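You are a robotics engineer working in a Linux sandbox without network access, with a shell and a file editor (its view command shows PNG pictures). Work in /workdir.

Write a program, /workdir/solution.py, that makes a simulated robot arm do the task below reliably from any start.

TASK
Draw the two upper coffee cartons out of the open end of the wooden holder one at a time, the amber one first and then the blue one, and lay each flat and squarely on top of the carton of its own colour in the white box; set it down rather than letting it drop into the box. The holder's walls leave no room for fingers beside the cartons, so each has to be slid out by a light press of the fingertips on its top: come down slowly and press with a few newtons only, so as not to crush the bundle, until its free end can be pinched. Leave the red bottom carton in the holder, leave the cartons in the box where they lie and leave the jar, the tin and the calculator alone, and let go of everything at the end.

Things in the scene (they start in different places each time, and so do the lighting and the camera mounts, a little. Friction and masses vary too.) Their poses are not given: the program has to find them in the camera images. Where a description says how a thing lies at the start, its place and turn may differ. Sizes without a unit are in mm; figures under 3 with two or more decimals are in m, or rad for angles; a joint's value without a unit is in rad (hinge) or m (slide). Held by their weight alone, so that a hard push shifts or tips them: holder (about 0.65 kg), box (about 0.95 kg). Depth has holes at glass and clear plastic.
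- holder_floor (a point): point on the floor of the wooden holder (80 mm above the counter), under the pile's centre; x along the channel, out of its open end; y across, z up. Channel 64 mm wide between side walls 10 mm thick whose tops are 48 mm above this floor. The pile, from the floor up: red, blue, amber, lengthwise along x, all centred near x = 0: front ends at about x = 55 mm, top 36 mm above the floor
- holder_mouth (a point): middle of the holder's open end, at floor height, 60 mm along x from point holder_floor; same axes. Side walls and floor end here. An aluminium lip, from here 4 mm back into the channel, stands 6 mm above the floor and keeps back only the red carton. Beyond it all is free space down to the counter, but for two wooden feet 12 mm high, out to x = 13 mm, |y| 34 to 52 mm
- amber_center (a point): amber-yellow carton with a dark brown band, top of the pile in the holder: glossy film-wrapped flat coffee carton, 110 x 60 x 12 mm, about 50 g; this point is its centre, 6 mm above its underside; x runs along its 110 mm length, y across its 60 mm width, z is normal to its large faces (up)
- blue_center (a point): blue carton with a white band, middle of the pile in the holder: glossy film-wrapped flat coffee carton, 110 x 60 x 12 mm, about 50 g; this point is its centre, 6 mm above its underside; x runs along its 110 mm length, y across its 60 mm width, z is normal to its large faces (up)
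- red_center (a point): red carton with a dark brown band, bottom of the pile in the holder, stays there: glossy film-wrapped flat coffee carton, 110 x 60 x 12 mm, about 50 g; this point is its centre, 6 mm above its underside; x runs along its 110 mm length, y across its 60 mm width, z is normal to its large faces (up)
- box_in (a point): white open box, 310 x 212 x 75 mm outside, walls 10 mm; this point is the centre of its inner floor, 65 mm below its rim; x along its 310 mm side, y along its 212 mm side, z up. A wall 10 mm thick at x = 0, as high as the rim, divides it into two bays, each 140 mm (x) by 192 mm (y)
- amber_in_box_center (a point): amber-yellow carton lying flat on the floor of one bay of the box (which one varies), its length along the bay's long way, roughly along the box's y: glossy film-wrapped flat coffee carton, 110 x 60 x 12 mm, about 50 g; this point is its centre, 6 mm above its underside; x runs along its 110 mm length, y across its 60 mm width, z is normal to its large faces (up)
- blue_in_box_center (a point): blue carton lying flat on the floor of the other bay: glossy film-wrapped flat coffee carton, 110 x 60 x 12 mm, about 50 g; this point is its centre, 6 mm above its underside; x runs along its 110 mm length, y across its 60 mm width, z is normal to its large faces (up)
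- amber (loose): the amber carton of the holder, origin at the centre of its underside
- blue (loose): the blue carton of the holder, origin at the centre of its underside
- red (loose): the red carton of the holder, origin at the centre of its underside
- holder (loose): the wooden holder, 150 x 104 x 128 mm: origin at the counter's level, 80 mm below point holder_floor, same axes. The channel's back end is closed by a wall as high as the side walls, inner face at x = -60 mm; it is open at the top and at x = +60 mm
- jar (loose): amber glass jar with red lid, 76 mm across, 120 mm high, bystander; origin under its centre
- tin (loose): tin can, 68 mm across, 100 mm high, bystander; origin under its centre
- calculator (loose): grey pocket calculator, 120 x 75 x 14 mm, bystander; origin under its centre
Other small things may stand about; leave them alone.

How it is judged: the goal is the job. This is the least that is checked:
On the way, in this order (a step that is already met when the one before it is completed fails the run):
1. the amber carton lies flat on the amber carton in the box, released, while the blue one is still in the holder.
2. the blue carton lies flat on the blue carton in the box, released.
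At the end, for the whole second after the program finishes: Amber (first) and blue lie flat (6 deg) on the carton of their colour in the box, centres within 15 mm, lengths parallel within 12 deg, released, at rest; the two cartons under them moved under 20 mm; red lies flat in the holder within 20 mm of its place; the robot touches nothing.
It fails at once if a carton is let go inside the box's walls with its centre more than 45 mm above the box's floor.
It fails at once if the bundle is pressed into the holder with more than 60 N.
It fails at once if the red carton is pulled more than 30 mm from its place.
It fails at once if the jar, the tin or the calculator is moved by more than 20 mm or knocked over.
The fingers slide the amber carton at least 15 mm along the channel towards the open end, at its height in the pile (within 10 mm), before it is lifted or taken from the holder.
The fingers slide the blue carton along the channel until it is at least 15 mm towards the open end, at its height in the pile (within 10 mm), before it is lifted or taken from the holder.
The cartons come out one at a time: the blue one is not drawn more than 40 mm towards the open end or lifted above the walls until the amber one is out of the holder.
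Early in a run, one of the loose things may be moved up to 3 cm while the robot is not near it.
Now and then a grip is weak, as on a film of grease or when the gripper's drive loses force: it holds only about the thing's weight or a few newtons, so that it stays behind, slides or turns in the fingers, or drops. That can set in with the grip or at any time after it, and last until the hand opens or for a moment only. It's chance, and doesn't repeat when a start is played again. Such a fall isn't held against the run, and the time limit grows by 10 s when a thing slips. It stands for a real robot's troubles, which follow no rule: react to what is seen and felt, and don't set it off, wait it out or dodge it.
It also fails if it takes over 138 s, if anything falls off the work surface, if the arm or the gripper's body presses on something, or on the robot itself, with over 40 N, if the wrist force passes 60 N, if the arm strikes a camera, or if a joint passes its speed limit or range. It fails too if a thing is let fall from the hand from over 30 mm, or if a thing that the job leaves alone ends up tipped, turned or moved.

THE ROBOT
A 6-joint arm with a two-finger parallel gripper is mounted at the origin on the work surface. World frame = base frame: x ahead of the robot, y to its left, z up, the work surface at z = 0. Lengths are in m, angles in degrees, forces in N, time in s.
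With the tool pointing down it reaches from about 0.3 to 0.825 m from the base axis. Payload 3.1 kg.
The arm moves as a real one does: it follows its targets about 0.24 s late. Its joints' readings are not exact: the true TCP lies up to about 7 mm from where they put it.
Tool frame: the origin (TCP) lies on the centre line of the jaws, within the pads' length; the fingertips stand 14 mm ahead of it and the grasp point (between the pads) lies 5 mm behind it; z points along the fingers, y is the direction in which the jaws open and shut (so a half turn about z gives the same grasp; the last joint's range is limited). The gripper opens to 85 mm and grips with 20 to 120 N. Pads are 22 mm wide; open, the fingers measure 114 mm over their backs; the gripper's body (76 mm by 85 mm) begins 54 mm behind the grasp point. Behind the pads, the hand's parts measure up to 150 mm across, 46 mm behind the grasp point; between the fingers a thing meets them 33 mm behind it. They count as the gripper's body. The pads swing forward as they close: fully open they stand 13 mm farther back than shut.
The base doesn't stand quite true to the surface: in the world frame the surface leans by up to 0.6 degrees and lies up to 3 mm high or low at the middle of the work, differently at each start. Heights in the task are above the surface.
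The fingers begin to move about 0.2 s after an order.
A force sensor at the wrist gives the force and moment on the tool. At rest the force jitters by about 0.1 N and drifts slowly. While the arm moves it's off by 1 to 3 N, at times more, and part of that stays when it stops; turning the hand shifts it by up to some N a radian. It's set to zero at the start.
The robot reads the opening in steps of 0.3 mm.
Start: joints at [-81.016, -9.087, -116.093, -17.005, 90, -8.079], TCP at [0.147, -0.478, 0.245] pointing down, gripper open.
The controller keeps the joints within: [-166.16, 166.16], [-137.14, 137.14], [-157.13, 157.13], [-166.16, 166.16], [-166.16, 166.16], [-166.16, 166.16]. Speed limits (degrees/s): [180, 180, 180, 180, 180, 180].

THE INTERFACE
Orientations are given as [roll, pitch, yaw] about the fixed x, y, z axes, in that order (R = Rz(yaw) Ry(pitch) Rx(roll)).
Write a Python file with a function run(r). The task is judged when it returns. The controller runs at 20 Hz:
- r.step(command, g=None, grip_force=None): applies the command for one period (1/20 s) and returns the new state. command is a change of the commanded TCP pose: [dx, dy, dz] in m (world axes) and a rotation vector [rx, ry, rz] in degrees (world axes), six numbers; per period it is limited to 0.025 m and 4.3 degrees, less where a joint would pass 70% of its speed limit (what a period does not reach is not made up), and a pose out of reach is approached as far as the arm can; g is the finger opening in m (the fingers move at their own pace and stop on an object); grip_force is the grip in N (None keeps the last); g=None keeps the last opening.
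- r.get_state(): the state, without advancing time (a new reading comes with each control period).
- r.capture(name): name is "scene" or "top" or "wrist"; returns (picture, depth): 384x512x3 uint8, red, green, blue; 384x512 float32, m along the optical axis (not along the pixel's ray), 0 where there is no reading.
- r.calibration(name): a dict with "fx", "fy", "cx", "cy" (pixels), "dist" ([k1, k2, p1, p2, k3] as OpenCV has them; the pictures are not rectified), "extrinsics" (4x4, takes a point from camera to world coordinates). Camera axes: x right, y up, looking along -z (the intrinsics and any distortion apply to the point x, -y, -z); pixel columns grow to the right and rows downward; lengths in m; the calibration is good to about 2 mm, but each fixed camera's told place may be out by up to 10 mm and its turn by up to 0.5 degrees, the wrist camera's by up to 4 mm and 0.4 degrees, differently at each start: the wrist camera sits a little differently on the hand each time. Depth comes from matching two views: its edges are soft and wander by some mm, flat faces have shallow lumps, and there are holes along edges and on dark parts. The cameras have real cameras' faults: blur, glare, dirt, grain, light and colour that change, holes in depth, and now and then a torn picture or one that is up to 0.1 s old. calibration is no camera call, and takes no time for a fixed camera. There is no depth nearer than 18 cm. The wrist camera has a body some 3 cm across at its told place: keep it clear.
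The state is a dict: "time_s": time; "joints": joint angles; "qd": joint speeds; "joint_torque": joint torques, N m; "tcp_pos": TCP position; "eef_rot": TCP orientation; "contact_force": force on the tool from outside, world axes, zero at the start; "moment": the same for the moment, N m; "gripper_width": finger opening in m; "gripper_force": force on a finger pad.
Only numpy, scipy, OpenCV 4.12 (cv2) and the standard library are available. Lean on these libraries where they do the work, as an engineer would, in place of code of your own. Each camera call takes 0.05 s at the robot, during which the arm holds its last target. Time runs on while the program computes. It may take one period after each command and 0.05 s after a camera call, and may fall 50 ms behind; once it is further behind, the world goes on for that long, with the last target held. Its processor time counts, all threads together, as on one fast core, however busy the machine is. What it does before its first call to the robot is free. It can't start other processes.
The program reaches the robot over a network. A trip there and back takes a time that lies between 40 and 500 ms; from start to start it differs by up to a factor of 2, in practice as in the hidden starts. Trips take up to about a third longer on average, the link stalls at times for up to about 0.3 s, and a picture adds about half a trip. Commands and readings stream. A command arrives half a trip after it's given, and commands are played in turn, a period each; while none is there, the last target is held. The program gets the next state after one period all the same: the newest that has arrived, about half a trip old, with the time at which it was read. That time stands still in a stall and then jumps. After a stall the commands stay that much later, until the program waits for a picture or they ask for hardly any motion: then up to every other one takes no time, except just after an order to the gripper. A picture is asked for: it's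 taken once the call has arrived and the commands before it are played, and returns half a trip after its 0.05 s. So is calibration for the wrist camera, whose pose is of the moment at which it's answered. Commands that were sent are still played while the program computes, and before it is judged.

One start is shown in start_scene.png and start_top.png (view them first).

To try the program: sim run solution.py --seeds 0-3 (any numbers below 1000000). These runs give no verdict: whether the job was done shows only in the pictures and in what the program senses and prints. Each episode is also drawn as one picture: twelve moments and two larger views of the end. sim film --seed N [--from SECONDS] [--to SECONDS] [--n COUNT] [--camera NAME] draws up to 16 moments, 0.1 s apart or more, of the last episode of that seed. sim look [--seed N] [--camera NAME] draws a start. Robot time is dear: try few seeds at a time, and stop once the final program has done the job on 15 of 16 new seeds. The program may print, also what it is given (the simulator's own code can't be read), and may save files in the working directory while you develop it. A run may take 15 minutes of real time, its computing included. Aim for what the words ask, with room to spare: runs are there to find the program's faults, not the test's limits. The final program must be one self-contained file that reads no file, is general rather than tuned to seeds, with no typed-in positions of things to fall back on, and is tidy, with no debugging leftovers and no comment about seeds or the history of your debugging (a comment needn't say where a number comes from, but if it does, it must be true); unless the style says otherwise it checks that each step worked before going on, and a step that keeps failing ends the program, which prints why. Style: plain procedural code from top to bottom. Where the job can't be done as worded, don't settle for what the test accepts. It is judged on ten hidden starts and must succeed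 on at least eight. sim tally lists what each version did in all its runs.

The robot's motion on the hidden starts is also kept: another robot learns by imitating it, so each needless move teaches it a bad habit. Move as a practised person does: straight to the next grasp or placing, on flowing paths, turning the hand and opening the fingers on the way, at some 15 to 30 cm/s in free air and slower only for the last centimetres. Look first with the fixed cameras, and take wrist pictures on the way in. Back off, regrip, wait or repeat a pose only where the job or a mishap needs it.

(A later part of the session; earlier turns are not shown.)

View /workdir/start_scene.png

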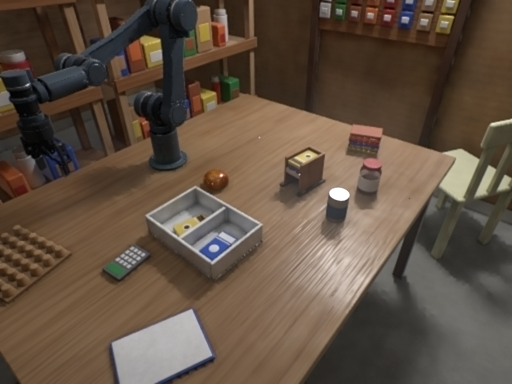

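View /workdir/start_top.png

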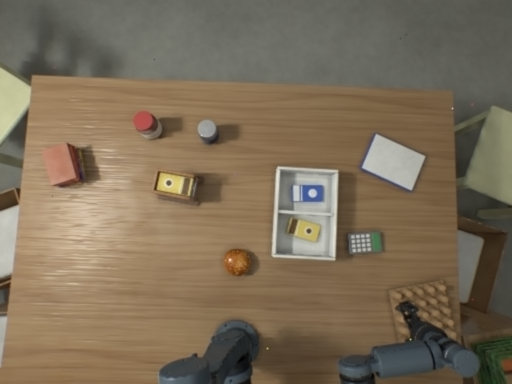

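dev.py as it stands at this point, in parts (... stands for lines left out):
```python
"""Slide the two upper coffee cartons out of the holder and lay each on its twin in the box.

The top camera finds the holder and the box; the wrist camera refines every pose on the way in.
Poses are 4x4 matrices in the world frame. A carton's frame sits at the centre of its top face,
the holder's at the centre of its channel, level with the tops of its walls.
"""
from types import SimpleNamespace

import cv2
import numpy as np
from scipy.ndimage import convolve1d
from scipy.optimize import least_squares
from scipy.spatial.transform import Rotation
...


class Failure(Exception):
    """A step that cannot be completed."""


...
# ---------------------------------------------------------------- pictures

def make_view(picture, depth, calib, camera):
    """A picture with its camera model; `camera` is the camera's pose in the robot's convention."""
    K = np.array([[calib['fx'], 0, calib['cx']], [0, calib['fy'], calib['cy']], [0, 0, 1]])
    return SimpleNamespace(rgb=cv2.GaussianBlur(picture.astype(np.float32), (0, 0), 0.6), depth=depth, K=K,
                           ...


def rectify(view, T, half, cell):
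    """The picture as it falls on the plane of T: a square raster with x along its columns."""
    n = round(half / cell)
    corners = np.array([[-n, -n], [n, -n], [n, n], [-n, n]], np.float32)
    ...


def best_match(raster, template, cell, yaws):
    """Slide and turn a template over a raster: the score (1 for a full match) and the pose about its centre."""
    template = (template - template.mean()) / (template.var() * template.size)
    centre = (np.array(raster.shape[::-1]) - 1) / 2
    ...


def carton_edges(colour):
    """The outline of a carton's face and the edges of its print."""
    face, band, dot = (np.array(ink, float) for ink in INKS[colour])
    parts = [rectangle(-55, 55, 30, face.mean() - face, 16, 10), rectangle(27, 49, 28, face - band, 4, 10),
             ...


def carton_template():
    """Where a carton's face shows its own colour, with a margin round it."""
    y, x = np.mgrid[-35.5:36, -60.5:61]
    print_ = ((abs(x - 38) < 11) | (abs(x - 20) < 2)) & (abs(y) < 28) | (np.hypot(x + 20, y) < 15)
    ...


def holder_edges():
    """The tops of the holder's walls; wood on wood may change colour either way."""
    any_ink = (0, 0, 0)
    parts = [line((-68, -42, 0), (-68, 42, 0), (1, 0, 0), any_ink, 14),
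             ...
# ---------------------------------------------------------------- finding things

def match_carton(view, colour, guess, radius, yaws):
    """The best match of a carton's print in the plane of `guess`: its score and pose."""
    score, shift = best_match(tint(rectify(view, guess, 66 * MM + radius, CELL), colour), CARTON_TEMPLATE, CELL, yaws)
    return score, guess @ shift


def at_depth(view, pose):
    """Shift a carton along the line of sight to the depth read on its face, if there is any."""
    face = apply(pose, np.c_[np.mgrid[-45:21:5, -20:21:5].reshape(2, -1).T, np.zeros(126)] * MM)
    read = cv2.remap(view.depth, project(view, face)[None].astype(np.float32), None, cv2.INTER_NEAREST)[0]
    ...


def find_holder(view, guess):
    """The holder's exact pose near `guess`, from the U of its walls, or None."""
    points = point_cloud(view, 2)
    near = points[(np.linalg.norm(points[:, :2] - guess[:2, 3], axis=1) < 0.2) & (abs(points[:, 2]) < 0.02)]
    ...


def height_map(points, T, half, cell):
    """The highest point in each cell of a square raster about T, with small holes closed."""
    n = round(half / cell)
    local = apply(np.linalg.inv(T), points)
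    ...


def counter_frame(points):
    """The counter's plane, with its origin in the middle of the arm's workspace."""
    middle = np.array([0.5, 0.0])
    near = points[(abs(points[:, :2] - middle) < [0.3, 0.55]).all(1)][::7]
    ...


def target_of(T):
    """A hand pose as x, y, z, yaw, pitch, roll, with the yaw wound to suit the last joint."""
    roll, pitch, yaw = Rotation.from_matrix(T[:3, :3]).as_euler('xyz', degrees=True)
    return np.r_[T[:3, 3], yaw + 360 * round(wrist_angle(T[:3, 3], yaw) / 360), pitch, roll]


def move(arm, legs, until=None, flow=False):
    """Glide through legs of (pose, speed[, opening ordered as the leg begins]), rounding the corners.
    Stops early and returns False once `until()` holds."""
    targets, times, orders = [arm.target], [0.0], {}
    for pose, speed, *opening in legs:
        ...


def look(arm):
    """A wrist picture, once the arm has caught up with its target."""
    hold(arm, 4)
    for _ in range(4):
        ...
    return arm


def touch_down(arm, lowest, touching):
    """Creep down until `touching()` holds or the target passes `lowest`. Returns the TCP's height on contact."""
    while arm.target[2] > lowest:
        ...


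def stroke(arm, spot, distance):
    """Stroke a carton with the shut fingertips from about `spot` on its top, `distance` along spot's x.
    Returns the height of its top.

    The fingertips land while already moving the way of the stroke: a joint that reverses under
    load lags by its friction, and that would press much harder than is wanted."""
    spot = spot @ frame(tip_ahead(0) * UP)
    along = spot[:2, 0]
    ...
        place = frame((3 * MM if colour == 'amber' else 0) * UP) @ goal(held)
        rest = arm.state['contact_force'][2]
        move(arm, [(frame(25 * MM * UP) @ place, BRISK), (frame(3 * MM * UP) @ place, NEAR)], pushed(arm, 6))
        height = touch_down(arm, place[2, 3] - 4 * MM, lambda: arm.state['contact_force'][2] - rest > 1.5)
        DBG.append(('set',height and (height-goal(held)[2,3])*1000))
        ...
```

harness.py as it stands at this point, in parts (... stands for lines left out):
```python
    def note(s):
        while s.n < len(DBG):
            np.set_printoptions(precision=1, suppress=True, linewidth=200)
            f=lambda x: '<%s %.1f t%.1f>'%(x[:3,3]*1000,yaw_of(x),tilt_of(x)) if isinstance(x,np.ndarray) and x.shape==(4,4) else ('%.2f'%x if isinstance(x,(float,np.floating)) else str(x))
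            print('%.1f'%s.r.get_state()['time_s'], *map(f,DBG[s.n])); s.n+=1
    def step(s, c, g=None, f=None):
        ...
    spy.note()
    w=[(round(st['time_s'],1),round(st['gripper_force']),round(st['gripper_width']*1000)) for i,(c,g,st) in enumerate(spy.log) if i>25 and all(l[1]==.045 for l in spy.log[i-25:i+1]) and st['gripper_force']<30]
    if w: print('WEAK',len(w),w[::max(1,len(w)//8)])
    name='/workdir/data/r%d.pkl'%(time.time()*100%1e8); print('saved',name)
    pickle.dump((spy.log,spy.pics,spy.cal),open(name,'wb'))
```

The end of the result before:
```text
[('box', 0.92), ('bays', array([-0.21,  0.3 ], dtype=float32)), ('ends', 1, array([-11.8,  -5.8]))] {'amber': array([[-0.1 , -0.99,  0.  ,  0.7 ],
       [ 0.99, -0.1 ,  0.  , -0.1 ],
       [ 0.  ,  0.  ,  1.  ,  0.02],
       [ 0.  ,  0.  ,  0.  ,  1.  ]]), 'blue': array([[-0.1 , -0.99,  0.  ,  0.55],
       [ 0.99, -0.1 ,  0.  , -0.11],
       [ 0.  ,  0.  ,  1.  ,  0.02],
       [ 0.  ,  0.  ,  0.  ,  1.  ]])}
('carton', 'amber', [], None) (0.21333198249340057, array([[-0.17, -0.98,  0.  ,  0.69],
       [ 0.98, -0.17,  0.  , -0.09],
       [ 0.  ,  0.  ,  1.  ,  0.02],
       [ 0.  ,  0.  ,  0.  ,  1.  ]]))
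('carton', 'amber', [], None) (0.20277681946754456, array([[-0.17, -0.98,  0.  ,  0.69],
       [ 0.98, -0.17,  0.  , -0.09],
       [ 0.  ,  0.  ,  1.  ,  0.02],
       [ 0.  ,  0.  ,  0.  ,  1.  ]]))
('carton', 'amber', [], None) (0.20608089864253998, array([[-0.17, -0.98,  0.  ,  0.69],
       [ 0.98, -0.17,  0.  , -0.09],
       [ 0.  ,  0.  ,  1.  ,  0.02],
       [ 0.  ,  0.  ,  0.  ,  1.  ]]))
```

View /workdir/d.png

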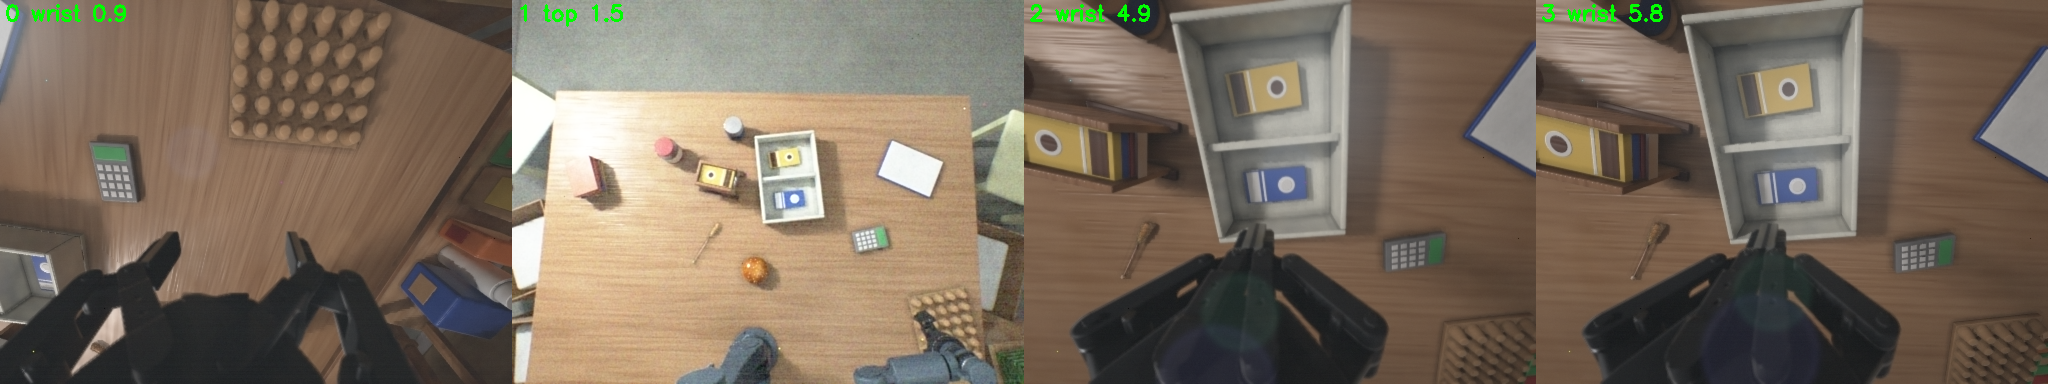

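```bash
cd /workdir; cat > solution.py <<'E'
"""Slide the two upper coffee cartons out of the holder and lay each on its twin in the box.

The top camera finds the holder and the box; the wrist camera refines each pose on the way in.
A carton is stroked out with the shut fingertips, pinched across its free end, drawn out and set
down by touch. If it slips, it is looked for and taken again from wherever it lies.

Poses are 4x4 matrices in the world frame. A carton's frame sits at the centre of its top face,
x along its length. The holder's sits over the pile's centre, level with the tops of the walls,
x out of the open end. The hand's sits at the TCP, z up along the fingers, y along the jaws'
travel, x away from the wrist camera.
"""
from itertools import product
from types import SimpleNamespace

import cv2
import numpy as np
from scipy.ndimage import convolve1d
from scipy.optimize import least_squares
from scipy.spatial.transform import Rotation

MM = 0.001
DT = 0.05
UP = np.array([0.0, 0.0, 1.0])

# The things
THICK = 12 * MM
HOLDER_TOP = 128 * MM
PILE_DEPTH = {'amber': 12 * MM, 'blue': 24 * MM}   # top face below the tops of the holder's walls
BOX_RIM = 75 * MM
BOX_FLOOR = 10 * MM
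WHITE = (215, 215, 205)
INKS = {'amber': ((215, 205, 70), (85, 60, 50)), 'blue': ((65, 100, 170), WHITE)}   # RGB of face and band
CELL = 2 * MM   # raster for matching a carton's print

# The arm
START = [0.1467, -0.478, 0.2453, -252.94, 0, 0]   # the hand's start pose: x, y, z, yaw, pitch, roll
TOOL_IN_HAND = np.diag([-1.0, 1, -1, 1])
FAST, BRISK, NEAR, SLIDE, CREEP = 0.28, 0.15, 0.06, 0.03, 0.003   # m/s
TURN_RATE = 70.0    # degrees/s
STIFFNESS = 4000.0  # N/m of the arm against a rigid thing
SHUT, SQUEEZE, RELEASE, WIDE = 0.0, 45 * MM, 69 * MM, 78 * MM   # finger openings
TIP_SHUT, TIP_HOLDING = 14 * MM, 8.4 * MM   # fingertips ahead of the TCP
GRIP_FORCE = 40.0
PRESS_FORCE = 4.0

# The job
SLIDE_TO = {'amber': 38 * MM, 'blue': 44 * MM}   # amber stops short of 40 mm in case it drags blue along
PINCHABLE = 31 * MM    # least distance out at which the pads get a good hold
PINCH_AT = 79 * MM     # the knuckles just clear the ends of the holder's walls here
PINCH_DEPTH = 8.5 * MM   # fingertips below the carton's top, so that they spare the one underneath
SEEN_HIGH = 2 * MM     # a carton's top is felt about this much lower than it is seen
CARRY_HEIGHT = 0.185   # clears the box even with a carton hanging from the pads


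class Failure(Exception):
    """A step that cannot be completed."""


# ---------------------------------------------------------------- geometry

def frame(pos=(0, 0, 0), yaw=0.0, pitch=0.0, roll=0.0):
    T = np.eye(4)
    T[:3, :3] = Rotation.from_euler('xyz', [roll, pitch, yaw], degrees=True).as_matrix()
    T[:3, 3] = pos
    return T


def apply(T, points):
    return np.asarray(points, float) @ T[:3, :3].T + T[:3, 3]


def relative(base, T):
    return np.linalg.inv(base) @ T


def yaw_of(T):
    return np.degrees(np.arctan2(T[1, 0], T[0, 0]))


def tilt_of(T):
    return np.degrees(np.arccos(np.clip(T[2, 2], -1, 1)))


def level(T, height=None):
    """T set upright, at its own height or at the given one."""
    return frame([*T[:2, 3], T[2, 3] if height is None else height], yaw_of(T))


def raised(T, rise):
    return frame(rise * UP) @ T


def wrap(angle, period=360.0):
    return (angle + period / 2) % period - period / 2


def grid(xs, ys, z=0):
    """The points of a level grid given in mm."""
    return np.array(list(product(xs, ys, [z]))) * MM


# ---------------------------------------------------------------- pictures

def make_view(picture, depth, calib, camera):
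    """A picture with its camera model; `camera` is the camera's pose in the robot's convention."""
    K = np.array([[calib['fx'], 0, calib['cx']], [0, calib['fy'], calib['cy']], [0, 0, 1]])
    return SimpleNamespace(rgb=cv2.GaussianBlur(picture.astype(np.float32), (0, 0), 0.6), depth=depth, K=K,
                           dist=np.asarray(calib['dist'], float), pose=camera @ np.diag([1.0, -1, -1, 1]))


def project(view, points):
    local = apply(np.linalg.inv(view.pose), points.reshape(-1, 3))
    pixels = cv2.projectPoints(local, np.zeros(3), np.zeros(3), view.K, view.dist)[0]
    return pixels.reshape(points.shape[:-1] + (2,)).astype(np.float32)


def point_cloud(view, stride=1):
    """World points of the pixels that have depth, in row order."""
    v, u = stride * np.array(np.nonzero(view.depth[::stride, ::stride] > 0))
    rays = cv2.undistortPoints(np.stack([u, v], -1)[:, None].astype(np.float32), view.K, view.dist)[:, 0]
    return apply(view.pose, np.c_[rays, np.ones(len(u))] * view.depth[v, u, None])


def height_map(points, T, half, cell):
    """The highest point in each cell of a square raster about T, with small holes closed."""
    n = round(half / cell)
    local = apply(np.linalg.inv(T), points)
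    index = np.round(local[:, :2] / cell).astype(int) + n
    inside = ((index >= 0) & (index <= 2 * n)).all(1)
    raster = np.full((2 * n + 1, 2 * n + 1), -1.0, np.float32)
    np.maximum.at(raster, (index[inside, 1], index[inside, 0]), local[inside, 2].astype(np.float32))
    return np.maximum(np.where(raster > -1, raster, cv2.dilate(raster, np.ones((3, 3)))), 0)


def rectify(view, T, half, cell):
    """The picture as it falls on the plane of T: a square raster with x along its columns."""
    n = round(half / cell)
    corners = np.array([[-n, -n], [n, -n], [n, n], [-n, n]], np.float32)
    warp = cv2.getPerspectiveTransform(corners + n, project(view, apply(T, np.c_[corners * cell, np.zeros(4)])))
    return cv2.warpPerspective(view.rgb, warp, (2 * n + 1, 2 * n + 1), flags=cv2.INTER_LINEAR | cv2.WARP_INVERSE_MAP)


def chroma(rgb, colour):
    """How much of a carton's colour each pixel has; white and wood come out near or below zero."""
    r, g, b = rgb[..., 0], rgb[..., 1], rgb[..., 2]
    excess = g - b - abs(r - g) if colour == 'amber' else np.minimum(b - g, (b - r) / 1.5)
    return excess / (r + g + b + 60)


def tint(rgb, colour):
    """Chroma scaled from 0 for the background to 1 for a carton among the pixels, whatever the light."""
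    values = chroma(rgb, colour)
    low, high = np.percentile(values, [60, 99.5])
    low = max(low, -0.01)
    return np.clip((values - low) / max(high - low, 0.04) * 2.2 - 0.4, 0, 1).astype(np.float32)


def best_match(raster, template, cell, yaws):
    """Slide and turn a template over a raster: the score (1 for a full match) and the pose about its centre."""
    template = (template - template.mean()) / (template.var() * template.size)
    centre = (np.array(raster.shape[::-1]) - 1) / 2
    matches = []
    for yaw in yaws:
        turned = cv2.warpAffine(raster, cv2.getRotationMatrix2D(tuple(centre), float(yaw), 1), raster.shape[::-1])
        _, score, _, at = cv2.minMaxLoc(cv2.matchTemplate(turned, template, cv2.TM_CCORR))
        matches.append((score, yaw, at))
    score, yaw, at = max(matches)
    return score, frame(yaw=yaw) @ frame([*(at + (np.array(template.shape[::-1]) - 1) / 2 - centre) * cell, 0])


# ---------------------------------------------------------------- models (lengths in mm)

def line(a, b, across, ink, n):
    """Edge points as rows of (point, direction across the edge, change of colour that way)."""
    return np.c_[np.linspace(a, b, 2 * n + 1)[1::2] * MM, np.tile([*across, *ink], (n, 1))]


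def circle(x, radius, ink, n):
    angle = np.arange(n) * 2 * np.pi / n
    out = np.c_[np.cos(angle), np.sin(angle), np.zeros(n)]
    return np.c_[(out * radius + [x, 0, 0]) * MM, out, np.tile(ink, (n, 1))]


def rectangle(x0, x1, y, ink, n_along, n_across):
    return np.vstack([line((x0, y, 0), (x1, y, 0), (0, 1, 0), ink, n_along),
                      line((x0, -y, 0), (x1, -y, 0), (0, -1, 0), ink, n_along),
                      line((x0, -y, 0), (x0, y, 0), (-1, 0, 0), ink, n_across),
                      line((x1, -y, 0), (x1, y, 0), (1, 0, 0), ink, n_across)])


def carton_edges(colour):
    """The outline of a carton's face and the edges of its print."""
    face, band = np.array(INKS[colour], float)
    parts = [rectangle(-55, 55, 30, face.mean() - face, 16, 10), rectangle(27, 49, 28, face - band, 4, 10),
             circle(-20, 15, face - WHITE, 20)]
    if colour == 'amber':
        parts.append(circle(-20, 9.6, WHITE - band, 16))
    return np.vstack(parts)


def carton_template():
    """Where a carton's face shows its own colour, with a margin round it."""
    y, x = np.mgrid[-35.5:36, -60.5:61]
    printed = ((abs(x - 38) < 11) | (abs(x - 20) < 2)) & (abs(y) < 28) | (np.hypot(x + 20, y) < 15)
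    face = (abs(x) < 55) & (abs(y) < 30) & ~printed
    return cv2.resize(face.astype(np.float32), None, fx=MM / CELL, fy=MM / CELL, interpolation=cv2.INTER_AREA)


def holder_edges():
    """The tops of the holder's walls; wood on wood may change colour either way."""
    any_ink = (0, 0, 0)
    parts = [line((-68, -42, 0), (-68, 42, 0), (1, 0, 0), any_ink, 14),
             line((-60, -32, 0), (-60, 32, 0), (1, 0, 0), any_ink, 14)]
    for side in (-1, 1):
        parts += [line((-68, 42 * side, 0), (60, 42 * side, 0), (0, 1, 0), any_ink, 18),
                  line((-60, 32 * side, 0), (60, 32 * side, 0), (0, 1, 0), any_ink, 18),
                  line((60, 33 * side, 0), (60, 41 * side, 0), (1, 0, 0), any_ink, 4)]
    return np.vstack(parts)


def finger_edges():
    """The dark outline of the open pads and of the palm against the counter, in the tool frame."""
    wood = (1, 0.2, -0.6)
    parts = []
    for side in (-1, 1):
        y = 43.2 * side
        parts += [line((-9, y, 1), (7, y, 1), (0, -side, 0), wood, 10),
                  line((-10.2, y, 0), (-10.2, y, -22), (0, -side, 0), wood, 10),
                  line((8.5, y + side, 1), (8.5, y + 5 * side, 1), (1, 0, 0), wood, 4),
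                  line((8.5, 9 * side, -58), (8.5, 15 * side, -58), (1, 0, 0), wood, 6),
                  line((7.8, 16 * side, -58), (5.5, 16 * side, -58), (0, side, 0), wood, 3)]
    return np.vstack(parts)


CARTON_TEMPLATE = carton_template()
CARTON_EDGES = {colour: carton_edges(colour) for colour in INKS}
HOLDER_EDGES = holder_edges()
FINGER_EDGES = finger_edges()
CARTON_FACE = grid(range(-45, 21, 5), range(-20, 21, 5))
CARTON_UNDERSIDE = grid(range(-50, 51, 10), range(-26, 27, 13), -12)
# Points on the underside of the open hand: fingertips, finger backs, knuckles, body and camera.
HAND_UNDERSIDE = np.vstack([grid((-11, 0, 11), (-45, -38, 38, 45), -3), grid((-13, 0, 13), (-52, 52), 12),
                            grid((-19, 0, 19), (-58, -45, 45, 58), 35), grid((-19, 0, 19), (-71, -64, 64, 71), 48),
                            grid(range(-38, 39, 19), range(-42, 43, 14), 57),
                            grid((-104, -84, -64), range(-45, 46, 15), 108)])


def fit_edges(view, T, edges, play, reaches):
    """Refine the pose T of an edge model, searching `reaches` pixels across its edges in turn.
    `play` is how far T may be off along and about its own axes (mm, degrees).
    Returns the pose and the share of its edge points that were found in place."""
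    points, across, ink = edges[:, :3], edges[:, 3:6], edges[:, 6:]
    signed = ink.any(axis=1)
    ink = ink / np.maximum(np.linalg.norm(ink, axis=1, keepdims=True), 1e-9)
    probes = points + MM * np.array([0 * across, np.cross(across, UP), across])

    def moved(p):
        x, y, z, roll, pitch, yaw = p * play
        return T @ frame(np.array([x, y, z]) * MM, yaw, pitch, roll)

    p = np.zeros(6)
    for reach in reaches:
        at, along, outward = project(view, apply(moved(p), probes))
        normal = (along - at)[:, ::-1] * [1, -1] / (np.linalg.norm(along - at, axis=1, keepdims=True) + 1e-9)
        normal *= np.sign((normal * (outward - at)).sum(1))[:, None]
        steps = np.arange(-reach - 0.75, reach + 1, 0.25)
        pixels = (at[:, None] + steps[None, :, None] * normal[:, None]).astype(np.float32)
        profile = cv2.remap(view.rgb, pixels, None, cv2.INTER_LINEAR, borderMode=cv2.BORDER_REPLICATE)
        change, steps = profile[:, 6:] - profile[:, :-6], steps[3:-3]
        strength = np.where(signed[:, None], (change * ink[:, None]).sum(2), np.linalg.norm(change, axis=2))
        peak = np.argmax(strength * (1 - 0.4 * (steps / max(reach, 4)) ** 2), axis=1)
        contrast, offset = strength[np.arange(len(peak)), peak], steps[peak]
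        in_picture = ((at > 2) & (at < np.array(view.depth.shape[::-1]) - 3)).all(1)
        seen = in_picture & (contrast > 4) & (abs(offset) < reach)
        weight = seen * np.sqrt(np.clip(contrast, 0, 25) / 25)
        nudged = np.array([apply(moved(p + 0.05 * axis), points) for axis in np.eye(6)])
        slope = ((project(view, nudged) - at) * normal).sum(2).T / 0.05
        design, wanted = np.vstack([weight[:, None] * slope, 0.5 * np.eye(6)]), np.r_[weight * offset, -0.5 * p]
        change = least_squares(lambda d: design @ d - wanted, np.linalg.lstsq(design, wanted, rcond=None)[0],
                               lambda d: design.copy(), loss='soft_l1', f_scale=reach / 8, ftol=1e-2, max_nfev=6).x
        p = p + change
    return moved(p), np.mean(seen & (abs(slope @ change - offset) < 1))


# ---------------------------------------------------------------- finding things

def counter_frame(points):
    """The counter's plane, with its origin in the middle of the arm's workspace."""
    middle = np.array([0.5, 0.0])
    near = points[(abs(points[:, :2] - middle) < [0.3, 0.55]).all(1)][::7]
    design, plane = np.c_[near[:, :2] - middle, np.ones(len(near))], np.zeros(3)
    for band in (30 * MM, 10 * MM, 5 * MM):
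        flat = abs(near[:, 2] - design @ plane) < band
        plane = np.linalg.lstsq(design[flat], near[flat, 2], rcond=None)[0]
    return frame([*middle, plane[2]], 0, -np.degrees(plane[0]), np.degrees(plane[1]))


def survey(view):
    """Rough poses of the holder, the box and its bays from a top picture, or None."""
    points = point_cloud(view)
    points = points[(points[:, 2] > -0.05) & (points[:, 2] < 0.25)]
    counter = counter_frame(points)
    cell = 5 * MM
    heights = height_map(points, counter, 0.55, cell)

    y, x = np.mgrid[-120:121:5, -170:171:5]
    rim = (abs(x) <= 155) & (abs(y) <= 106) & ((abs(x) >= 145) | (abs(y) >= 96) | (abs(x) <= 5))
    walls = abs(heights - BOX_RIM) < 20 * MM
    walls, rim = (cv2.GaussianBlur(mask.astype(np.float32), (0, 0), 1.2) for mask in (walls, rim))
    score, shift = best_match(walls, rim, cell, range(-90, 90, 4))
    box = level(counter @ shift)
    bays = [box @ frame([side * 75 * MM, 0, BOX_FLOOR + THICK], 90) for side in (-1, 1)]
    patches = [rectify(view, bay, 56 * MM, 2 * CELL) for bay in bays]
    amber = [np.mean(chroma(patch, 'amber') - chroma(patch, 'blue')) for patch in patches]

    blocks = []
    count, labels = cv2.connectedComponents((abs(heights - 122 * MM) < 17 * MM).astype(np.uint8))
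    for label in range(1, count):
        centre, size, angle = cv2.minAreaRect(np.argwhere(labels == label)[:, ::-1].astype(np.float32))
        if 105 * MM < max(size) * cell < 160 * MM and 65 * MM < min(size) * cell < 105 * MM:
            centre = (np.array(centre) - len(heights) // 2) * cell
            blocks.append(level(counter @ frame([*centre, HOLDER_TOP], angle + 90 * (size[0] < size[1]))))
    if score < 0.6 or abs(amber[0] - amber[1]) < 0.03 or not blocks:
        return None
    block = max(blocks, key=lambda T: chroma(rectify(view, T, 30 * MM, CELL), 'amber').mean())
    x, y, z = apply(np.linalg.inv(block), points).T
    ends = [np.percentile(z[(abs(x - side * 58 * MM) < 12 * MM) & (abs(y) < 22 * MM)], 80) for side in (-1, 1)]
    if abs(ends[0] - ends[1]) < 2.5 * MM:
        return None
    holder = block @ frame(yaw=0 if ends[0] > ends[1] else 180) @ frame([4 * MM, 0, 0])   # the open end is the lower
    return SimpleNamespace(holder=holder, box=box, twins={}, pile_top=None,
                           bays={'amber': bays[np.argmax(amber)], 'blue': bays[np.argmin(amber)]})


def find_holder(view, guess):
    """The holder's exact pose near `guess`, from the U of its walls, or None."""
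    points = point_cloud(view, 2)
    counter = points[(np.linalg.norm(points[:, :2] - guess[:2, 3], axis=1) < 0.2) & (abs(points[:, 2]) < 0.02)]
    if len(counter) < 100:
        return None
    base = level(guess, np.median(counter[:, 2]))
    walls = np.clip((height_map(points, base, 0.13, 2.5 * MM) - HOLDER_TOP) / THICK + 1, 0, 1)
    y, x = np.mgrid[-50:51:2.5, -75:76:2.5]
    shape = (x > -68) & (x < 60) & (abs(y) < 42) & ((x < -60) | (abs(y) > 32))
    score, shift = best_match(walls, shape.astype(np.float32), 2.5 * MM, range(-21, 22, 3))
    pose, share = fit_edges(view, raised(base @ shift, HOLDER_TOP), HOLDER_EDGES, (3, 3, 1, 0.2, 0.2, 2), (3, 2))
    return level(pose) if score > 0.45 and share > 0.4 else None


def match_carton(view, colour, guess, radius, yaws):
    """The best match of a carton's print in the plane of `guess`: its score and pose."""
    score, shift = best_match(tint(rectify(view, guess, 66 * MM + radius, CELL), colour), CARTON_TEMPLATE, CELL, yaws)
    return score, guess @ shift


def at_depth(view, pose):
    """Shift a carton along the line of sight to the depth read on its face, if there is any."""
    face = apply(pose, CARTON_FACE)
    read = cv2.remap(view.depth, project(view, face[None]), None, cv2.INTER_NEAREST)[0]
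    if np.mean(read > 0) < 0.7:
        return pose
    scale = np.median((read / apply(np.linalg.inv(view.pose), face)[:, 2])[read > 0])
    return frame((pose[:3, 3] - view.pose[:3, 3]) * (scale - 1)) @ pose


def find_carton(view, colour, guess, radius, turn, tilt=0.3):
    """A carton's exact pose within `radius`, `turn` and `tilt` (degrees) of `guess`, or None.
    Its print may lie either way round; the pose's x is kept on the side of the guess's."""
    best, best_share = None, 0.6
    for end in (0, 180):
        score, pose = match_carton(view, colour, guess, radius, end + np.arange(-turn, turn + 1, 4))
        if score > 0.3:
            reaches = (4, 2) if tilt < 1 else (5, 3, 2)
            pose, share = fit_edges(view, at_depth(view, pose), CARTON_EDGES[colour], (20, 20, 3, tilt, tilt, 10), reaches)
            if share > best_share:
                best, best_share = pose @ frame(yaw=end), share
        if best_share > 0.8:
            break
    return best


def find_twin(view, scene, colour):
    """The carton that lies on the floor of this colour's bay, or None."""
    return find_carton(view, colour, scene.bays[colour], 45 * MM, 24)


def floor_height(view, scene, colour):
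    """The height of the box's floor as this picture has it."""
    points = point_cloud(view, 2)
    x, y, _ = abs(apply(np.linalg.inv(scene.box), points)).T
    expected = scene.twins[colour][2, 3] - THICK
    floor = points[(abs(x - 75 * MM) < 55 * MM) & (y < 85 * MM) & (abs(points[:, 2] - expected) < 9 * MM), 2]
    return np.median(floor) if len(floor) > 50 else expected


def find_held(view, colour, expected, hand):
    """The carton between the pads, which may have swung down about them, or None."""
    carton = find_carton(view, colour, expected, 15 * MM, 4, 4)
    if carton is not None:
        return carton
    swung = [hand @ frame(pitch=-swing) @ relative(hand, expected) for swing in range(-30, 101, 10)]
    scores = [match_carton(view, colour, pose, 24 * MM, (0, 180))[0] for pose in swung]
    for i in np.argsort(scores)[::-1][:4]:
        carton = find_carton(view, colour, swung[i], 24 * MM, 8, 8)
        if carton is not None:
            return carton
    return None


def find_stray(view, scene, colour):
    """The loose carton of this colour, lying anywhere and anyhow about the holder and the box, or None."""
    points, valid = point_cloud(view), view.depth > 0
    reach = np.min([np.linalg.norm(points[:, :2] - T[:2, 3], axis=1) for T in (scene.holder, scene.box)], axis=0)
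    near = (reach < 0.3) & (abs(points[:, 2] - 0.07) < 0.085)
    on_twin = (abs(apply(np.linalg.inv(scene.twins[colour]), points) + 7 * MM * UP) < [0.062, 0.037, 0.014]).all(1)
    coloured = np.zeros(len(points), bool)
    coloured[near] = tint(view.rgb[valid][near], colour) > 0.5
    mask = np.zeros(valid.shape, np.uint8)
    mask[valid] = coloured & ~on_twin
    mask = cv2.morphologyEx(mask, cv2.MORPH_OPEN, np.ones((3, 3)))
    labels = cv2.connectedComponents(cv2.dilate(mask, np.ones((5, 5))))[1][valid] * mask[valid]
    sizes = np.bincount(labels)[1:]
    for label in np.argsort(sizes)[::-1][:3]:
        face = points[labels == label + 1]
        if len(face) < 150:
            break
        for _ in range(4):
            centre = face.mean(0)
            normal = np.linalg.svd(face - centre, full_matrices=False)[2][2]
            off = abs((face - centre) @ normal)
            face = face[off <= np.percentile(off, 85)]
        plane = frame(centre)
        plane[:3, :3] = Rotation.align_vectors(normal * np.sign(normal @ (view.pose[:3, 3] - centre)), UP)[0].as_matrix()
        guess = match_carton(view, colour, plane, 36 * MM, range(0, 360, 8))[1]
        carton = find_carton(view, colour, guess, 45 * MM, 4, 3)
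        if carton is not None:
            return carton
    return None


# ---------------------------------------------------------------- the arm

def hand_pose(arm):
    return frame(arm.state['tcp_pos'], *arm.state['eef_rot'][::-1]) @ TOOL_IN_HAND


def wrist_angle(T):
    """The last joint's angle, give or take whole turns, with the hand at T."""
    x, y = T[:2, 3]
    return np.degrees(np.arctan2(y, x) - np.arcsin(70 * MM / np.hypot(x, y))) - yaw_of(T) - 180


def reachable(T):
    return abs(wrap(wrist_angle(T))) < 162 and 0.24 < np.hypot(*T[:2, 3]) < 0.825


def target_of(T):
    """A hand pose as x, y, z, yaw, pitch, roll, with the yaw wound to suit the last joint."""
    roll, pitch, yaw = Rotation.from_matrix(T[:3, :3]).as_euler('xyz', degrees=True)
    return np.r_[T[:3, 3], yaw + 360 * round(wrist_angle(T) / 360), pitch, roll]


def pose_of(target):
    return frame(target[:3], *target[3:])


def turn_to(arm, T):
    return abs(target_of(T)[3] - arm.target[3])


def step(arm, target, opening=None):
    turn = Rotation.from_matrix(pose_of(target)[:3, :3] @ pose_of(arm.target)[:3, :3].T).as_rotvec(degrees=True)
    arm.state = arm.robot.step([*(target[:3] - arm.target[:3]), *turn], opening, None if opening is None else GRIP_FORCE)
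    arm.target = target


def nudge(arm, shift, opening=None):
    step(arm, arm.target + np.r_[shift, 0, 0, 0], opening)


def wait(arm, periods, until=None):
    """Hold the target for some periods, or until `until()` holds. Returns whether it did."""
    for _ in range(periods):
        step(arm, arm.target)
        if until and until():
            return True
    return False


def move(arm, legs, until=None, flow=False):
    """Glide through legs of (pose, speed[, opening ordered as the leg begins]), rounding the corners.
    With `flow` the hand is left under way. Stops early and returns False once `until()` holds."""
    targets, times, orders = [arm.target], [0.0], {}
    for pose, speed, *opening in legs:
        target = target_of(pose)
        if opening:
            orders[round(times[-1] / DT) + 4 * (len(times) > 1)] = opening[0]
        change = target - targets[-1]
        times.append(times[-1] + max(np.linalg.norm(change[:3]) / speed, np.linalg.norm(change[3:]) / TURN_RATE, 1e-3))
        targets.append(target)
    window = np.hanning(11)[1:-1]
    clock = np.arange(-3, times[-1] / DT + 5) * DT
    path = np.array([np.interp(clock, times, column) for column in np.array(targets).T]).T
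    path = convolve1d(path, window / window.sum(), axis=0, mode='nearest')
    for i, target in enumerate(path[:-4] if flow else path):
        step(arm, target, orders.get(i))
        if until and until():
            return False
    return True


def felt(arm):
    """The change of the wrist force since the last picture, when the hand stood free."""
    return arm.state['contact_force'] - arm.rest


def descend(arm, legs):
    """Move down among things. On meeting one, go back up and return False."""
    above = pose_of(arm.target)
    if move(arm, legs, lambda: np.linalg.norm(felt(arm)) > 14):
        return True
    nudge(arm, np.clip(arm.state['tcp_pos'] - arm.target[:3], -12 * MM, 12 * MM))
    move(arm, [(level(pose_of(arm.target), above[2, 3]), BRISK)])
    return False


def touch_down(arm, lowest, force):
    """Creep down until the wrist feels `force`, and stay at that height. Returns whether it did."""
    def touching():
        return felt(arm)[2] > force

    while arm.target[2] > lowest and not touching():
        nudge(arm, -CREEP * DT * UP)
    if not (touching() or wait(arm, 12, touching)):
        return False
    nudge(arm, (arm.state['tcp_pos'][2] - arm.target[2]) * UP)
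    return True


def holding(arm):
    return 53 * MM < arm.state['gripper_width'] < 65 * MM


def pinch(arm, shift=(0, 0, 0)):
    """Close the fingers, shifting the hand a little meanwhile. Returns whether they hold a carton firmly."""
    nudge(arm, np.array(shift), SQUEEZE)
    return wait(arm, 32, lambda: holding(arm) and arm.state['gripper_force'] > 0.7 * GRIP_FORCE)


def let_go(arm, opening):
    nudge(arm, 0 * UP, opening)
    wait(arm, 5)


def look(arm):
    """A wrist picture, once the arm has caught up with its target."""
    wait(arm, 5)
    for _ in range(4):
        picture, depth = arm.robot.capture('wrist')
        arm.state = arm.robot.get_state()
        if max(abs(arm.state['qd'])) < 2.5:
            break
    arm.rest = arm.state['contact_force']
    arm.view = make_view(picture, depth, arm.calib, hand_pose(arm) @ arm.camera)
    return arm.view


def look_for(arm, find, *args, tries=3):
    """Take wrist pictures until `find(view, *args)` makes something of one. Returns that, or None."""
    for _ in range(tries):
        found = find(look(arm), *args)
        if found is not None:
            return found
    return None


def need(found, what):
    if found is None:
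        raise Failure(f'cannot find {what}')
    return found


def connect(robot):
    """Start the arm's record, and find how the wrist camera sits from the open fingers in its picture."""
    arm = SimpleNamespace(robot=robot, target=np.array(START), calib=robot.calibration('wrist'), view=None)
    arm.state = robot.get_state()
    arm.rest = arm.state['contact_force']
    arm.camera = relative(hand_pose(arm), arm.calib['extrinsics'])
    for _ in range(3):
        view = make_view(*robot.capture('wrist'), arm.calib, arm.camera)
        tool, share = fit_edges(view, TOOL_IN_HAND, FINGER_EDGES, (3, 3, 3, 0.01, 0.01, 0.1), (7, 4, 2))
        if share > 0.6:
            arm.camera = TOOL_IN_HAND @ relative(tool, arm.camera)
            return arm
    print('the fingers are not clear in the wrist picture; using the camera mount as told')
    return arm


# ---------------------------------------------------------------- out of the holder

def stroke(arm, spot, distance):
    """Stroke a carton with the shut fingertips from about `spot` on its top, `distance` along spot's x.
    Returns the height of its top as felt.

    The fingertips land while already moving the way of the stroke: a joint that reverses under
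    load lags by its friction, and that would press much harder than is wanted."""
    spot = raised(spot, TIP_SHUT)
    along = spot[:3, 0]

    def press():
        return max(2 * arm.state['gripper_force'], felt(arm)[2] - 3)

    move(arm, [(spot @ frame([-12 * MM, 0, 40 * MM]), BRISK), (spot @ frame([-25 * MM, 0, 20 * MM]), 0.09),
               (spot @ frame([-26 * MM, 0, 6.5 * MM]), NEAR), (spot @ frame([-14 * MM, 0, 4.3 * MM]), SLIDE)],
         lambda: press() > 3, flow=True)
    slid, speed, sink = 0.0, 0.015, 0.6 * MM
    for _ in range(200):
        at = arm.state['tcp_pos']
        if arm.target[2] < spot[2, 3] - 7 * MM or at[2] > spot[2, 3] + 8 * MM and press() > 3:
            break
        if press() > 0.4:
            left = distance - slid - (arm.target[:3] - at) @ along
            if left < 0.2 * MM:
                return at[2] - TIP_SHUT
            speed = min(speed + 0.002, SLIDE, 0.005 + 3 * left)
            sink += DT * np.clip(PRESS_FORCE - press(), -5, 1) / STIFFNESS
            rise = np.clip(at[2] - sink - arm.target[2], -0.1 * MM, 0.3 * MM)
        else:
            speed = 0.012 if (arm.target[:3] - spot[:3, 3]) @ along < slid + 15 * MM else 0.0
            rise = -CREEP * DT
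        nudge(arm, along * speed * DT + rise * UP)
        if press() > 0.4:
            slid += (arm.state['tcp_pos'] - at) @ along
    return None


def find_in_holder(view, scene, colour):
    """The holder and this colour's carton lying in it, or None."""
    holder = find_holder(view, scene.holder)
    if holder is None:
        return None
    carton = find_carton(view, colour, holder @ frame([22 * MM, 0, -PILE_DEPTH[colour]]), 30 * MM, 0)
    return None if carton is None else (holder, carton)


def draw_out(arm, scene, colour, stroked):
    """Stroke a carton out of the holder, unless that is done, and pinch its free end.
    Returns its pose in the hand and the legs that draw it clear, or None if it has left the holder."""
    for _ in range(4):
        move(arm, [(scene.holder @ frame([55 * MM, 0, 80 * MM]), FAST, SHUT)])
        found = look_for(arm, find_in_holder, scene, colour)
        if found is None:
            return None
        scene.holder, carton = found
        holder, depth = scene.holder.copy(), PILE_DEPTH[colour]
        out = relative(holder, carton)[0, 3]
        top = carton[2, 3] - SEEN_HIGH if scene.pile_top is None else scene.pile_top - depth
        legs = []
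        if out < PINCHABLE or not stroked:
            distance = max(SLIDE_TO[colour] - out, min(17 * MM, 47 * MM - out), 3 * MM)
            top = stroke(arm, level(holder, top) @ frame([max(out, 0) - 12 * MM, 0, 0]), distance - 1 * MM)
            if top is None:
                print(f'{colour}: the fingertips got no hold on it')
                move(arm, [(raised(pose_of(arm.target), 50 * MM), NEAR)])
                scene.pile_top = None
                continue
            scene.pile_top, stroked = top + depth, True
            here = pose_of(arm.target)
            legs = [(raised(here, 10 * MM), 0.04), (here @ frame([6 * MM, 0, depth + 6 * MM]), BRISK)]

        grasp = level(holder, top - PINCH_DEPTH + TIP_HOLDING) @ frame([PINCH_AT, 0, 0])
        move(arm, legs + [(grasp @ frame([2 * MM, 0, depth + 20 * MM]), BRISK, WIDE),
                          (grasp @ frame([2 * MM, 0, 18 * MM]), BRISK), (grasp, NEAR)])
        carton = look_for(arm, find_carton, colour, level(holder, top) @ frame([30 * MM, 0, 0]), 34 * MM, 0)
        if carton is not None and relative(holder, carton)[0, 3] > PINCHABLE:
            held = relative(grasp, level(carton, top + SEEN_HIGH))
            aside = apply(held, [-held[0, 3], 0, 0])[1]
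            shift = grasp[:3, 1] * aside + 0.2 * abs(aside) * UP
            for _ in range(2):
                if pinch(arm, shift):
                    grasp = pose_of(arm.target)
                    return frame([held[0, 3], 0, held[2, 3]]), [
                        (grasp @ frame([3 * MM, 0, 5 * MM]), 0.025), (grasp @ frame([85 * MM, 0, 8 * MM]), 0.12),
                        (level(grasp, CARRY_HEIGHT - 20 * MM) @ frame([110 * MM, 0, 0]), 0.2)]
                print(f'{colour}: the pinch is not firm')
                let_go(arm, WIDE)
                wait(arm, 6)
                shift = 0 * UP
        else:
            print(f'{colour}: its free end is not where it can be pinched')
        move(arm, [(raised(grasp, depth + 30 * MM), BRISK)])
    raise Failure(f'cannot get the {colour} carton out of the holder')


# ---------------------------------------------------------------- into the box

def placing(arm, twin, held):
    """The hand pose, with the least turn, that lays the held carton squarely on its twin."""
    options = [level(twin) @ frame(THICK * UP, end) @ np.linalg.inv(held) for end in (0, 180)]
    options = [T for T in options if reachable(T)]
    if not options:
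        raise Failure('the box is out of reach')
    return min(options, key=lambda T: turn_to(arm, T))


def lay_in_box(arm, scene, colour, held, way_out):
    """Carry the held carton to its twin, set it down and let go. Returns False if it was lost on the way."""
    over = level(placing(arm, scene.twins[colour], frame(held[:3, 3] * [1, 1, 0])), CARRY_HEIGHT)
    if not move(arm, way_out + [(over, FAST)], lambda: not holding(arm)):
        return False
    carton = look_for(arm, lambda view: find_held(view, colour, hand_pose(arm) @ held, hand_pose(arm)))
    if not holding(arm):
        return False
    held = relative(hand_pose(arm), need(carton, f'the {colour} carton in the hand'))
    twin = level(scene.twins[colour], floor_height(arm.view, scene, colour) + THICK)

    swing = np.degrees(np.arctan2(held[2, 0], held[0, 0]))
    if abs(swing) < 10:
        place = placing(arm, twin, held)
        legs = [(raised(place, 28 * MM), 0.18), (raised(place, 4.5 * MM), NEAR)]
    else:
        # Stand the carton's low end on the twin and come down on an arc about it, so that it swings back level.
        print(f'{colour}: it has swung {swing:.0f} degrees in the fingers')
        pads = frame(-4 * MM * UP)
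        level_held = pads @ frame(pitch=swing) @ relative(pads, held)
        place = placing(arm, twin, level_held)
        end = apply(level_held, [-55 * MM * np.sign(swing), 0, -THICK]) - pads[:3, 3]
        arc = [place @ frame(end - apply(frame(pitch=-angle), end)) for angle in np.linspace(swing, 4 * np.sign(swing), 10)]
        legs = [(level(arc[0], CARRY_HEIGHT), BRISK), (raised(arc[0], 15 * MM), BRISK)] + [(T, 0.04) for T in arc]
    if not descend(arm, legs):
        raise Failure(f'something is in the way of the {colour} carton in the box')
    if not holding(arm):
        return False
    touch_down(arm, place[2, 3] - 5 * MM, 1.5 if abs(swing) < 10 else 4)
    let_go(arm, RELEASE)
    move(arm, [(raised(place, 15 * MM), NEAR), (level(place, 0.15), 0.18)])
    return True


def find_laid(view, scene, colour):
    """The carton if it lies flat and squarely on its twin, or None."""
    twin = level(scene.twins[colour], floor_height(view, scene, colour) + THICK)
    carton = find_carton(view, colour, raised(twin, THICK), 20 * MM, 8, 2)
    if carton is None:
        return None
    off = relative(twin, carton)
    square = np.hypot(*off[:2, 3]) < 8 * MM and abs(wrap(yaw_of(off), 180)) < 6
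    return carton if square and abs(off[2, 3] - THICK) < 5 * MM and tilt_of(off) < 4 else None


# ---------------------------------------------------------------- after a slip

def search(arm, scene, colour):
    """Look for a carton that has left the hand, and end up with the camera right above it."""
    here = level(pose_of(arm.target), 0.22)
    move(arm, [(level(here, max(arm.target[2], 0.15)), BRISK), (here, BRISK, WIDE)])
    carton = find_stray(look(arm), scene, colour)
    for spot in (scene.holder @ frame([0.17, 0, 0]), scene.bays[colour], scene.box @ frame([0, 0, 0])):
        if carton is None:
            move(arm, [(frame([*spot[:2, 3], 0.25], arm.target[3]) @ frame([60 * MM, 0, 0]), FAST)])
            carton = find_stray(look(arm), scene, colour)
    need(carton, f'the {colour} carton')
    move(arm, [(frame([*carton[:2, 3], max(carton[2, 3] + 0.11, 0.19)], arm.target[3]) @ frame([70 * MM, 0, 0]), FAST)])
    closer = find_carton(look(arm), colour, carton, 20 * MM, 8, 3)
    return carton if closer is None else closer


def in_holder(scene, colour, carton):
    x, y, z = relative(scene.holder, carton)[:3, 3]
    return -10 * MM < x < 56 * MM and abs(y) < 15 * MM and abs(z + PILE_DEPTH[colour]) < 8 * MM and tilt_of(carton) < 5


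def surroundings(view, carton):
    """A function that tells how far points clear everything round the carton."""
    points = point_cloud(view)
    own = (abs(apply(np.linalg.inv(carton), points) + 2 * MM * UP) < [0.058, 0.033, 0.009]).all(1)
    base, half, cell = frame([*carton[:2, 3], -0.02]), 0.24, 2.5 * MM
    heights = cv2.medianBlur(height_map(points[~own & (points[:, 2] < 0.16)], base, half, cell), 3)

    def clearance(probes):
        local = probes - base[:3, 3]
        index = np.clip(np.round((local[..., :2] + half) / cell).astype(int), 0, len(heights) - 1)
        return np.min(local[..., 2] - heights[index[..., 1], index[..., 0]])
    return clearance


def free_grasp(arm, carton, clearance):
    """The best pinch across a loose carton for which the hand has room, or None."""
    options = []
    for end, along, share in product((0, 180), (0, 12, -12, 24, 36, 44), (1, 0.5, 0)):
        spot = carton @ frame(yaw=end) @ frame([along * MM, 0, -THICK / 2])
        slope = np.degrees(np.arctan2(spot[2, 0], spot[2, 2]))
        swing = slope * (1 - share)
        grasp = spot @ frame(pitch=swing) @ frame((THICK / 2 - PINCH_DEPTH - SEEN_HIGH + TIP_HOLDING) * UP)
        if tilt_of(grasp) > 45 or swing < -15 or not reachable(grasp):
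            continue
        room = clearance(np.array([apply(grasp, HAND_UNDERSIDE + back * UP) for back in (0, 0.015, 0.03, 0.06)]))
        if room > -1 * MM:
            options.append((abs(along - 8) + abs(swing) + turn_to(arm, grasp) / 4 - 4 * min(room / MM, 5), len(options), grasp))
    return min(options)[2] if options else None


def drag_clear(arm, carton, clearance):
    """Drag a carton that leaves no room for the fingers towards open space, with the shut fingertips."""
    options = []
    for heading in range(0, 360, 20):
        way = frame(yaw=heading)[:3, 0]
        swept = np.array([apply(carton, CARTON_UNDERSIDE) + way * d + 6 * MM * UP for d in np.arange(5, 61, 5) * MM])
        free = sum(np.cumprod([clearance(probes) > 0 for probes in swept]))
        options.append((free + 8 * way @ carton[:3, 2] + 2 * abs(way @ carton[:3, 1]), heading, free))
    _, heading, free = max(options)
    way = frame(yaw=heading)[:3, 0]
    spot = min((level(carton) @ frame(TIP_SHUT * UP, end) for end in (0, 180)), key=lambda T: turn_to(arm, T))
    move(arm, [(level(spot, arm.target[2]), FAST, SHUT)])
    slope = 16 * MM * np.tan(np.radians(min(tilt_of(carton), 60)))
    if descend(arm, [(raised(spot, slope + 25 * MM), BRISK), (raised(spot, slope + 2 * MM), SLIDE)]):
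        touch_down(arm, spot[2, 3] - 12 * MM, 2)
        pressed = pose_of(arm.target)
        move(arm, [(frame(way * np.clip(2.5 * free, 15, 30) * MM - 0.7 * MM * UP) @ pressed, SLIDE)])


def pick_up(arm, scene, colour, carton):
    """Pinch a carton that lies loose. Returns its pose in the hand and the legs that lift it, or None."""
    clearance = surroundings(arm.view, carton)
    grasp = free_grasp(arm, carton, clearance)
    if grasp is None:
        print(f'{colour}: no room for the fingers, dragging it clear')
        drag_clear(arm, carton, clearance)
        return None
    above = grasp @ frame(60 * MM * UP)
    high = raised(above, max(0.17 - above[2, 3], 0))
    move(arm, [(high, FAST, 75 * MM)], flow=True)
    if not descend(arm, [(above, BRISK), (grasp @ frame(25 * MM * UP), 0.1), (grasp, SLIDE)]):
        return None
    wait(arm, 3)
    if not pinch(arm):
        let_go(arm, 75 * MM)
        move(arm, [(above, NEAR)])
        return None
    held = relative(grasp, carton)
    held = held if held[0, 0] > -abs(held[2, 0]) / 2 else held @ frame(yaw=180)
    return held, [(raised(grasp, 20 * MM), NEAR), (raised(grasp, 70 * MM), BRISK), (level(grasp, CARRY_HEIGHT), BRISK)]


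# ---------------------------------------------------------------- the job

def transfer(arm, scene, colour):
    """Get one carton from the holder on to its twin, taking it again after each mishap."""
    taken = draw_out(arm, scene, colour, stroked=False)
    for _ in range(6):
        if taken and lay_in_box(arm, scene, colour, *taken) and look_for(arm, find_laid, scene, colour, tries=2) is not None:
            return
        if arm.state['time_s'] > 125:
            break
        print(f'{colour}: not on its twin, looking for it')
        carton = search(arm, scene, colour)
        if find_laid(arm.view, scene, colour) is not None:
            return
        if in_holder(scene, colour, carton):
            taken = draw_out(arm, scene, colour, stroked=True)
        else:
            taken = pick_up(arm, scene, colour, carton)
    raise Failure(f'cannot get the {colour} carton on to its twin')


def do_job(robot):
    arm = connect(robot)
    top = robot.calibration('top')
    surveys = (survey(make_view(*robot.capture('top'), top, top['extrinsics'])) for _ in range(5))
    scene = need(next(filter(None, surveys), None), 'the holder and the box')

    # The carton in the hand will hide its twin, so the amber twin is seen on the way to the holder
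    # and the blue one as the hand leaves the amber stack.
    half_turned = (arm.target[3] + target_of(scene.holder)[3]) / 2
    move(arm, [(frame([*scene.bays['amber'][:2, 3], 0.21], half_turned) @ frame([0.15, 0, 0]), FAST, SHUT)])
    scene.twins['amber'] = need(look_for(arm, find_twin, scene, 'amber'), 'the amber carton in the box')
    transfer(arm, scene, 'amber')

    twin = find_twin(arm.view, scene, 'blue')
    if twin is None:
        move(arm, [(frame([*scene.bays['blue'][:2, 3], 0.18], arm.target[3]) @ frame([70 * MM, 0, 0]), FAST)])
        twin = look_for(arm, find_twin, scene, 'blue')
    scene.twins['blue'] = need(twin, 'the blue carton in the box')
    transfer(arm, scene, 'blue')


def run(r):
    try:
        do_job(r)
        print('done: both cartons lie on their twins')
    except Failure as failure:
        print('stopped:', failure)
E
cat > harness.py <<'E'


import pickle, os, traceback, time
np.set_printoptions(precision=1, suppress=True, linewidth=220)
_run = run
G = {}
def fmt(x):
    if isinstance(x,np.ndarray) and x.shape==(4,4): return '<%s %.1f t%.1f>'%(x[:3,3]*1000,yaw_of(x),tilt_of(x))
    if isinstance(x,tuple): return ' '.join(fmt(y) for y in x if not isinstance(y,list))
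    return '%.4f'%x if isinstance(x,(float,np.floating)) else str(x)
def now(): return G['spy'].r.get_state()['time_s']
def trace(name, extra=None):
    f=globals()[name]
    def g(*a,**k):
        n=len(G['spy'].log); G['spy'].tag=name if name in('stroke','touch_down','pinch') else G['spy'].tag
        o=f(*a,**k); print('%.1f'%now(),name,extra(o,a,G['spy'].log[n:]) if extra and o is not None else fmt(o)); return o
    globals()[name]=g
trace('stroke',lambda o,a,L:'dz %.1f F %s'%((o-a[1][2,3])*1000,np.round([2*s['gripper_force'] for c,g,s in L[24::3]]).astype(int)))
trace('find_in_holder',lambda o,a,L:fmt((o[0],relative(*o))))
trace('draw_out');trace('find_stray');trace('search');trace('free_grasp');trace('pick_up');trace('drag_clear')
trace('find_held',lambda o,a,L:fmt(relative(a[3],o)))
trace('touch_down',lambda o,a,L:'%s %.1f'%(o,(a[0].target[2]-a[1])*1000-5))
trace('find_laid',lambda o,a,L:fmt(relative(a[1].twins[a[2]],o)))
class Spy:
    def __init__(s, r): s.r=r; s.log=[]; s.pics=[]; s.cal={}; s.g=None; s.hook=None; s.tag=''
    def step(s, c, g=None, f=None):
        if g is not None: s.g=g
        if s.hook: g,f=s.hook(s,g,f)
        st=s.r.step(c,g,f); s.log.append((np.array(c),s.g,st)); return st
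    def get_state(s): return s.r.get_state()
    def capture(s,n):
        im,d=s.r.capture(n); s.pics.append((n,im,d,s.r.get_state())); return im,d
    def calibration(s,n): s.cal[n]=s.r.calibration(n); return s.cal[n]
def run(r):
    spy=G['spy']=Spy(r); spy.hook=globals().get('HOOK')
    try: _run(spy)
    except Exception: print(traceback.format_exc()[-700:])
    w=[(round(st['time_s'],1),round(st['gripper_force']),round(st['gripper_width']*1000)) for i,(c,g,st) in enumerate(spy.log) if i>25 and all(l[1]==SQUEEZE for l in spy.log[i-20:i+1]) and st['gripper_force']<30]
    if w: print('WEAK',len(w),w[::max(1,len(w)//5)])
    name='/workdir/data/r%d.pkl'%(time.time()*100%1e8); print('saved',name)
    pickle.dump((spy.log,spy.pics,spy.cal),open(name,'wb'))
E
cat solution.py harness.py > dev.py; sim run dev.py --seeds 8,9,13,14,16-19 | grep -v -E "drawn|printed"
```

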